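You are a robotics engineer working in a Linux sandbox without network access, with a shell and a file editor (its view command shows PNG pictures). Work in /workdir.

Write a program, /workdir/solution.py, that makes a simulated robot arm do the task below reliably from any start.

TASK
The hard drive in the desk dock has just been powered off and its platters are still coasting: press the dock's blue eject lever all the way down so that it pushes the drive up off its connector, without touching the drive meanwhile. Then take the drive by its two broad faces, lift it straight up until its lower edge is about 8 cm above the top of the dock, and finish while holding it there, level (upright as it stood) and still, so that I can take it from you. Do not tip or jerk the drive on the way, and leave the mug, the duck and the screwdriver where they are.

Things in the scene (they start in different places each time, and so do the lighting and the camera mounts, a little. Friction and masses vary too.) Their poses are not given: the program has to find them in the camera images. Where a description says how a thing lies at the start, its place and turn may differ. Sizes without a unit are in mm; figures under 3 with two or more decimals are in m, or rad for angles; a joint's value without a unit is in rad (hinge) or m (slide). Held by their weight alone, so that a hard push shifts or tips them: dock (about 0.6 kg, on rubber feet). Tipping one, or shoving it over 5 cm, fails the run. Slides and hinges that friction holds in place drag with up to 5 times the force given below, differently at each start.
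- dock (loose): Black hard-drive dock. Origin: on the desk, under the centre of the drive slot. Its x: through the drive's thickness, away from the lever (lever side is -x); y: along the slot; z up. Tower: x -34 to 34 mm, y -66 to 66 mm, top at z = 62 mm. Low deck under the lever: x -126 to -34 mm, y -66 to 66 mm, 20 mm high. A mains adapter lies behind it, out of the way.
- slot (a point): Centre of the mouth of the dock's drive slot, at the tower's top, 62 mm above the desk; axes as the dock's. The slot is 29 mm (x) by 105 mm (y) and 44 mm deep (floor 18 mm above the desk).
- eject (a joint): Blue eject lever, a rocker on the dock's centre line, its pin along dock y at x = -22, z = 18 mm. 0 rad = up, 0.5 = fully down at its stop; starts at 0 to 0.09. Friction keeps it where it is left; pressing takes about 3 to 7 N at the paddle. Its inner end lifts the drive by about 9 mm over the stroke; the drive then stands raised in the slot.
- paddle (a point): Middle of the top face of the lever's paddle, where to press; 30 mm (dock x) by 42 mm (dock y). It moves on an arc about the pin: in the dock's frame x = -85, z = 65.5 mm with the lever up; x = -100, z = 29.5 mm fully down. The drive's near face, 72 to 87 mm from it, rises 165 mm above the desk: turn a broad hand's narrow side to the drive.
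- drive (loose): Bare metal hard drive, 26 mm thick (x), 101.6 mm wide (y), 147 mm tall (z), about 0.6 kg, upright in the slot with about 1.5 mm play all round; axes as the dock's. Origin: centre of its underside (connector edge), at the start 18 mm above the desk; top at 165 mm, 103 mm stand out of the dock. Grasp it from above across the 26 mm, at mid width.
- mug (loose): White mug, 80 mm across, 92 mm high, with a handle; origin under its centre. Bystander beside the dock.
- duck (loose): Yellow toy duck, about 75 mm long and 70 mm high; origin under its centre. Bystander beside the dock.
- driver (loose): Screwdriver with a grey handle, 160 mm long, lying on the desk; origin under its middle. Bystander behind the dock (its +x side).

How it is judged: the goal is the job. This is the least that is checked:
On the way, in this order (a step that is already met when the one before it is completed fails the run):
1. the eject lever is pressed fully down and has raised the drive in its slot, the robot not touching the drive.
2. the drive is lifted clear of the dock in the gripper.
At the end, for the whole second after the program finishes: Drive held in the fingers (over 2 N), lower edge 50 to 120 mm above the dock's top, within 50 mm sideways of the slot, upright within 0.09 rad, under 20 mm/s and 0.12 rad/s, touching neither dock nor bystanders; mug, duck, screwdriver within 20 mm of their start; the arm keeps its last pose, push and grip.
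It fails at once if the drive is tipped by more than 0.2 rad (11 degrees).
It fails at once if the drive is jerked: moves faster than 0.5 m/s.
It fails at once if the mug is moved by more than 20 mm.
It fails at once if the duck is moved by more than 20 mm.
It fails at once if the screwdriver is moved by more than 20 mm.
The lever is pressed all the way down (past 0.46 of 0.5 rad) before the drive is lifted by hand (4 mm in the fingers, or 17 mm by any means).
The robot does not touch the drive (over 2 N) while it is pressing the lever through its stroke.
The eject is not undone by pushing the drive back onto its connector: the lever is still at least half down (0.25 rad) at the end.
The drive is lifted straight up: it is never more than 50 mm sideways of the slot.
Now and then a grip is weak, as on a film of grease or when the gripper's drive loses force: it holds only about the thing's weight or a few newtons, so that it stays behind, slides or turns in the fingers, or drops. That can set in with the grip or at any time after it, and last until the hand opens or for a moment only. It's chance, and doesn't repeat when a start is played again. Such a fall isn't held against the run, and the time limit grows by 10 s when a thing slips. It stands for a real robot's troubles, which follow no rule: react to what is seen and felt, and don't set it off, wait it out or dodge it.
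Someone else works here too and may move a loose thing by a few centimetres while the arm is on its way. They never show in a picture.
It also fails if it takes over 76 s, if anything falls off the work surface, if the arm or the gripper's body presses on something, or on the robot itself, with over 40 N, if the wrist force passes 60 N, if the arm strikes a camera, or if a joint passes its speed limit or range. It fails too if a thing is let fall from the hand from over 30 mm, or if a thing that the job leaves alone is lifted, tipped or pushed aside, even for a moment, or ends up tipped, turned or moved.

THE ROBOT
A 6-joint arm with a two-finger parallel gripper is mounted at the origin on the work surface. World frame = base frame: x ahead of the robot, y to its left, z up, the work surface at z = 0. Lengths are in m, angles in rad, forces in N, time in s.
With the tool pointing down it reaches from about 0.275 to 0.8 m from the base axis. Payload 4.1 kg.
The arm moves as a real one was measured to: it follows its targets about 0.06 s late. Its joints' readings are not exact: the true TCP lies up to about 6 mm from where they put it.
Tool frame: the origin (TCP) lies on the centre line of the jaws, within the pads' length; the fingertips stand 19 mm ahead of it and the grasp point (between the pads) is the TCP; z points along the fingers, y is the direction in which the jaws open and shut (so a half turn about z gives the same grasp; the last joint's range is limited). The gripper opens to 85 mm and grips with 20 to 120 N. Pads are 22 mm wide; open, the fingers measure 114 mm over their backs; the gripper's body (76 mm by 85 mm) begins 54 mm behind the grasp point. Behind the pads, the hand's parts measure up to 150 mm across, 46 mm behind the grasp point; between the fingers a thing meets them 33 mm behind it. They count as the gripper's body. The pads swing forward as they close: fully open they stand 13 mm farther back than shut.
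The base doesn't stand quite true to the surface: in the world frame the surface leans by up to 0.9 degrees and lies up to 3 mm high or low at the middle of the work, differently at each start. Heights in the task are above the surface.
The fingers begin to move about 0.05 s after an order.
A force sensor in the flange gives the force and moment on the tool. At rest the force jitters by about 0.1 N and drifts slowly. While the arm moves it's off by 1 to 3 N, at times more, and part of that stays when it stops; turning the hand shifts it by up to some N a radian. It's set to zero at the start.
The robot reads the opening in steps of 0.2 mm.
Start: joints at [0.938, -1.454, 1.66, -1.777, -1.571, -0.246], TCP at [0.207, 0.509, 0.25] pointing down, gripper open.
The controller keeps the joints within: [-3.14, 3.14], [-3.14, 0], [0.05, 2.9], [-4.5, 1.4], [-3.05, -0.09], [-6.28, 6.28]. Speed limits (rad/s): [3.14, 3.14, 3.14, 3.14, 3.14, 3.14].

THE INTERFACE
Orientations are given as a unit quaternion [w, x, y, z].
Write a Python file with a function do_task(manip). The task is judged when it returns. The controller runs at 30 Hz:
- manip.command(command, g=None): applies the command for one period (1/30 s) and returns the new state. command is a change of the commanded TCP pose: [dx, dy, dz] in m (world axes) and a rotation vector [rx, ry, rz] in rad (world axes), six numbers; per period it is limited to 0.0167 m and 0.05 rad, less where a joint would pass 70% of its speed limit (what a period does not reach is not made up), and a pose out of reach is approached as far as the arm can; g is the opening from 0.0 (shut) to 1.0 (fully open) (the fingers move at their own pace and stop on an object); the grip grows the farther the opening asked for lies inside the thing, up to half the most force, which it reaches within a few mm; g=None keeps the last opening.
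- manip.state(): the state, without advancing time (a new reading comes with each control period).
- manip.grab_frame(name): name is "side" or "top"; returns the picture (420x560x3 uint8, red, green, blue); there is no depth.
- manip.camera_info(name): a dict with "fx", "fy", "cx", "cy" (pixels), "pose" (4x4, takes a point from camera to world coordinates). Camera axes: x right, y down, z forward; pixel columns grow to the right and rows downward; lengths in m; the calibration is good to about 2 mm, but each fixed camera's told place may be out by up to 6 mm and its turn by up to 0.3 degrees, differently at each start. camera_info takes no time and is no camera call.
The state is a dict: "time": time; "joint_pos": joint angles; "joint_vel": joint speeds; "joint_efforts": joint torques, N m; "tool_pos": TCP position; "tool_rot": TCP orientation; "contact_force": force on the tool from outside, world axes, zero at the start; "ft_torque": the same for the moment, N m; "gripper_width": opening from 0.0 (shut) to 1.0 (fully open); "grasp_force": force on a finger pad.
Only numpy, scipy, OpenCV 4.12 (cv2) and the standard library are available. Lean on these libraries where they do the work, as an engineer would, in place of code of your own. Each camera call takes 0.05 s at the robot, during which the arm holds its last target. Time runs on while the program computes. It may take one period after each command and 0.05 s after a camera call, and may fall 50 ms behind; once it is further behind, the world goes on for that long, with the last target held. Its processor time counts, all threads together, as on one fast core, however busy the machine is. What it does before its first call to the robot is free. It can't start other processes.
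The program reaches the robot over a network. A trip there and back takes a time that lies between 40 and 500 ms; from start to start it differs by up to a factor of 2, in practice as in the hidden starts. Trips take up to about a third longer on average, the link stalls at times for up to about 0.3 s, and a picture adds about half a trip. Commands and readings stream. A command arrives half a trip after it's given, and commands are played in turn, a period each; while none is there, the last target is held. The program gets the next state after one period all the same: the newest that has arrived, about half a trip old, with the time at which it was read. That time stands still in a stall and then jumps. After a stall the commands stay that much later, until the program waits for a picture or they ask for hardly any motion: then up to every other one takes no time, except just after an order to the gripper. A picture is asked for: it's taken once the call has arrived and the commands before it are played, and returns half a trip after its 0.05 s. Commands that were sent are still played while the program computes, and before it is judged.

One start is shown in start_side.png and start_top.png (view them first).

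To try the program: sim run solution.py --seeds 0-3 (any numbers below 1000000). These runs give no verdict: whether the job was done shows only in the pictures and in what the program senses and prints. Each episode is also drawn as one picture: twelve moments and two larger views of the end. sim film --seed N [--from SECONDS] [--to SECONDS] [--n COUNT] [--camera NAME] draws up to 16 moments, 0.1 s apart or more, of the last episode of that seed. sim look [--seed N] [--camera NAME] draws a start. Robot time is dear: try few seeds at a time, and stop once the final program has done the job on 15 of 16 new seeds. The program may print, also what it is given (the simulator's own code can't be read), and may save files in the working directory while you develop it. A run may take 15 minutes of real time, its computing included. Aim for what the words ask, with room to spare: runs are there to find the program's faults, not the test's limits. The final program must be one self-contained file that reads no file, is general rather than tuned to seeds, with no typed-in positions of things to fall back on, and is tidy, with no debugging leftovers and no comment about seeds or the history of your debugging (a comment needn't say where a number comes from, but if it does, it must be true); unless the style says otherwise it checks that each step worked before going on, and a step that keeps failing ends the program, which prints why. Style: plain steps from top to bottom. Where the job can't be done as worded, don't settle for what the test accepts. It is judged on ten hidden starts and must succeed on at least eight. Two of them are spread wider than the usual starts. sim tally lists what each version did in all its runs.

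View /workdir/start_side.png

View /workdir/start_top.png

```bash
cd /workdir; ls -la; sim --help; sim run --help; sim look --help; sim film --help; nproc; python3 -c "import cv2,scipy,numpy;print(cv2.__version__,scipy.__version__,numpy.__version__)"
```

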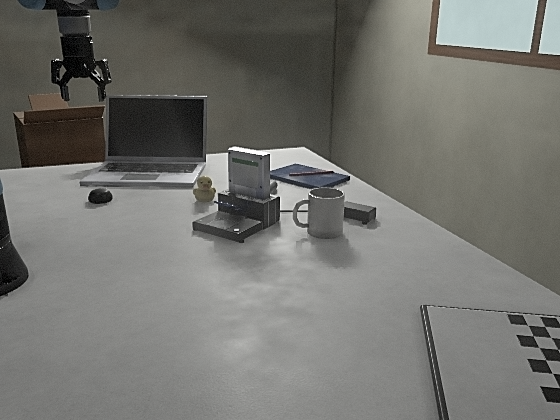

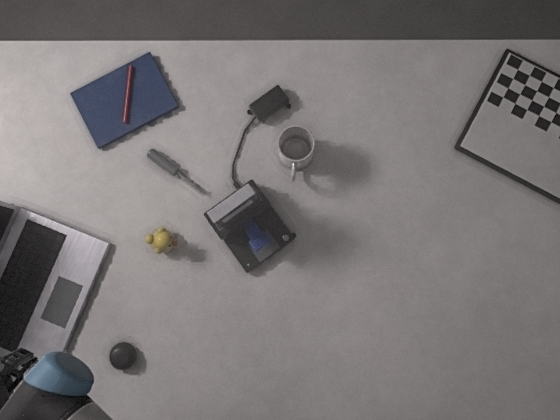

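```text
total 604
drwxr-xr-x  3 agent agent   4096 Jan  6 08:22 .
drwxr-xr-x 23 root  root    4096 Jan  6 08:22 ..
drwxr-xr-x  2 agent agent   4096 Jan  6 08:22 pics
-rw-r--r--  1 agent agent 316851 Jan  1  1970 start_side.png
-rw-r--r--  1 agent agent 285434 Jan  1  1970 start_top.png
usage: sim [-h] {run,look,film,tally} ...

positional arguments:
  {run,look,film,tally}

options:
  -h, --help            show this help message and exit
usage: sim run [-h] [--seeds SEEDS] [--film] program

positional arguments:
  program

options:
  -h, --help     show this help message and exit
  --seeds SEEDS
  --film
usage: sim look [-h] [--seed SEED] [--camera CAMERA]

options:
  -h, --help       show this help message and exit
  --seed SEED
  --camera CAMERA
usage: sim film [-h] [--seed SEED] [--from START] [--to STOP] [--n N]
                [--camera CAMERA]

options:
  -h, --help       show this help message and exit
  --seed SEED
  --from START
  --to STOP
  --n N
  --camera CAMERA
4
4.12.0 1.16.1 2.3.5
```

```bash
cd /workdir; mkdir -p dev data; cat > dev/grab.py <<'E'
import numpy as np, pickle, time
def do_task(m):
    s=m.state(); print(s)
    d={}
    for n in ("side","top"):
        d[n]=[m.grab_frame(n) for _ in range(3)]; d[n+"_i"]=m.camera_info(n); print(n,d[n+"_i"], m.state()["time"])
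    pickle.dump(d,open("data/g_%d.pkl"%(time.time()*1000),"wb"))
E
sim run dev/grab.py --seeds 0-1; sim look --seed 2; ls -la data pics
```

```text
seed 0: ran (3.34 s)
  peaks (forces smoothed over 0.04 s; joint_speed as a share of its limit): {'wrist_N': 0.03, 'joint_speed': 0.0}
  printed:
    {'time': 0.0, 'joint_pos': array([ 0.937884, -1.453512,  1.660032, -1.777296, -1.5708  , -0.246156]), 'joint_vel': array([ 0.00168973, -0.00091174, -0.00336728, -0.00079307, -0.00305657,
           -0.00022104]), 'joint_efforts': array([-4.39167600e-02, -2.82002550e+01, -2.26329917e+01, -2.51398535e+00,
           -9.18714842e-03,  1.84678553e-03]), 'tool_pos': array([0.20745715, 0.50934198, 0.25029665]), 'tool_rot': array([ 5.17333398e-06,  8.29815135e-01,  5.58038387e-01, -8.93892455e-06]), 'contact_force': array([0., 0., 0.]), 'ft_torque': array([-9.06042205e-05, -1.27483033e-03,  7.71158123e-04]), 'grasp_force': 0.0, 'gripper_width': 1.0001405152224825}
    side {'fx': 543.1815031250771, 'fy': 543.1815031250771, 'cx': 282.56710139515945, 'cy': 207.374941578657, 'pose': array([[ 0.94189108, -0.09573057,  0.3219889 ,  0.22019145],
           [-0.33586905, -0.28481881,  0.89781414, -0.99417073],
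           [ 0.00576023, -0.95378924, -0.30042123,  0.41407219],
           [ 0.        ,  0.        ,  0.        ,  1.        ]])} 0.9583
    top {'fx': 540.299270096838, 'fy': 540.299270096838, 'cx': 279.30874999168725, 'cy': 200.25396736865832, 'pose': array([[-0.0073254 , -0.99020612,  0.1394209 ,  0.42610537],
           [-0.9999525 ,  0.00815003,  0.00534469,  0.02625959],
           [-0.00642863, -0.13937513, -0.99021879,  1.20130747],
           [ 0.        ,  0.        ,  0.        ,  1.        ]])} 1.9417
seed 1: ran (3.44 s)
  peaks (forces smoothed over 0.04 s; joint_speed as a share of its limit): {'wrist_N': 0.04, 'joint_speed': 0.0}
  printed:
    {'time': 0.0, 'joint_pos': array([ 0.937908, -1.453488,  1.660008, -1.77732 , -1.570788, -0.246084]), 'joint_vel': array([-0.00072773,  0.00055633, -0.00314166, -0.00020526,  0.00306467,
            0.00264701]), 'joint_efforts': array([-4.00507304e-01, -2.76369587e+01, -2.27159994e+01, -2.53683443e+00,
           -1.07880865e-02,  4.34486836e-03]), 'tool_pos': array([0.20745207, 0.50936186, 0.25029786]), 'tool_rot': array([-4.53949428e-06,  8.29828528e-01,  5.58018471e-01,  3.16194508e-07]), 'contact_force': array([0., 0., 0.]), 'ft_torque': array([0.01477601, 0.0098501 , 0.00556776]), 'grasp_force': 0.0, 'gripper_width': 1.0001405152224825}
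    side {'fx': 543.1815031250771, 'fy': 543.1815031250771, 'cx': 282.56710139515945, 'cy': 207.374941578657, 'pose': array([[ 0.93770206, -0.14627544,  0.31514814,  0.22508129],
           [-0.3454021 , -0.29435571,  0.89109601, -0.97598983],
           [-0.0375798 , -0.94443539, -0.3265418 ,  0.4394981 ],
           [ 0.        ,  0.        ,  0.        ,  1.        ]])} 0.975
    top {'fx': 540.299270096838, 'fy': 540.299270096838, 'cx': 279.30874999168725, 'cy': 200.25396736865832, 'pose': array([[-2.00150156e-02, -9.90473489e-01,  1.36241210e-01,
             4.23456313e-01],
           [-9.99796216e-01,  2.01869107e-02, -1.19912002e-04,
             4.78659961e-02],
           [-2.63151949e-03, -1.36215847e-01, -9.90675688e-01,
             1.22164146e+00],
           [ 0.00000000e+00,  0.00000000e+00,  0.00000000e+00,
             1.00000000e+00]])} 2.0417
2 run
picture: /workdir/pics/look_1.png
data:
total 8280
drwxr-xr-x 2 agent agent    4096 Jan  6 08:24 .
drwxr-xr-x 5 agent agent    4096 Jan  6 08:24 ..
-rw-r--r-- 1 agent agent 4234521 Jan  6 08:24 g_1799223853588.pkl
-rw-r--r-- 1 agent agent 4234521 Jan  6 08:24 g_1799223853825.pkl

pics:
total 328
drwxr-xr-x 2 agent agent   4096 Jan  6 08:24 .
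drwxr-xr-x 5 agent agent   4096 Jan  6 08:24 ..
-rw-r--r-- 1 agent agent 327038 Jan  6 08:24 look_1.png
```

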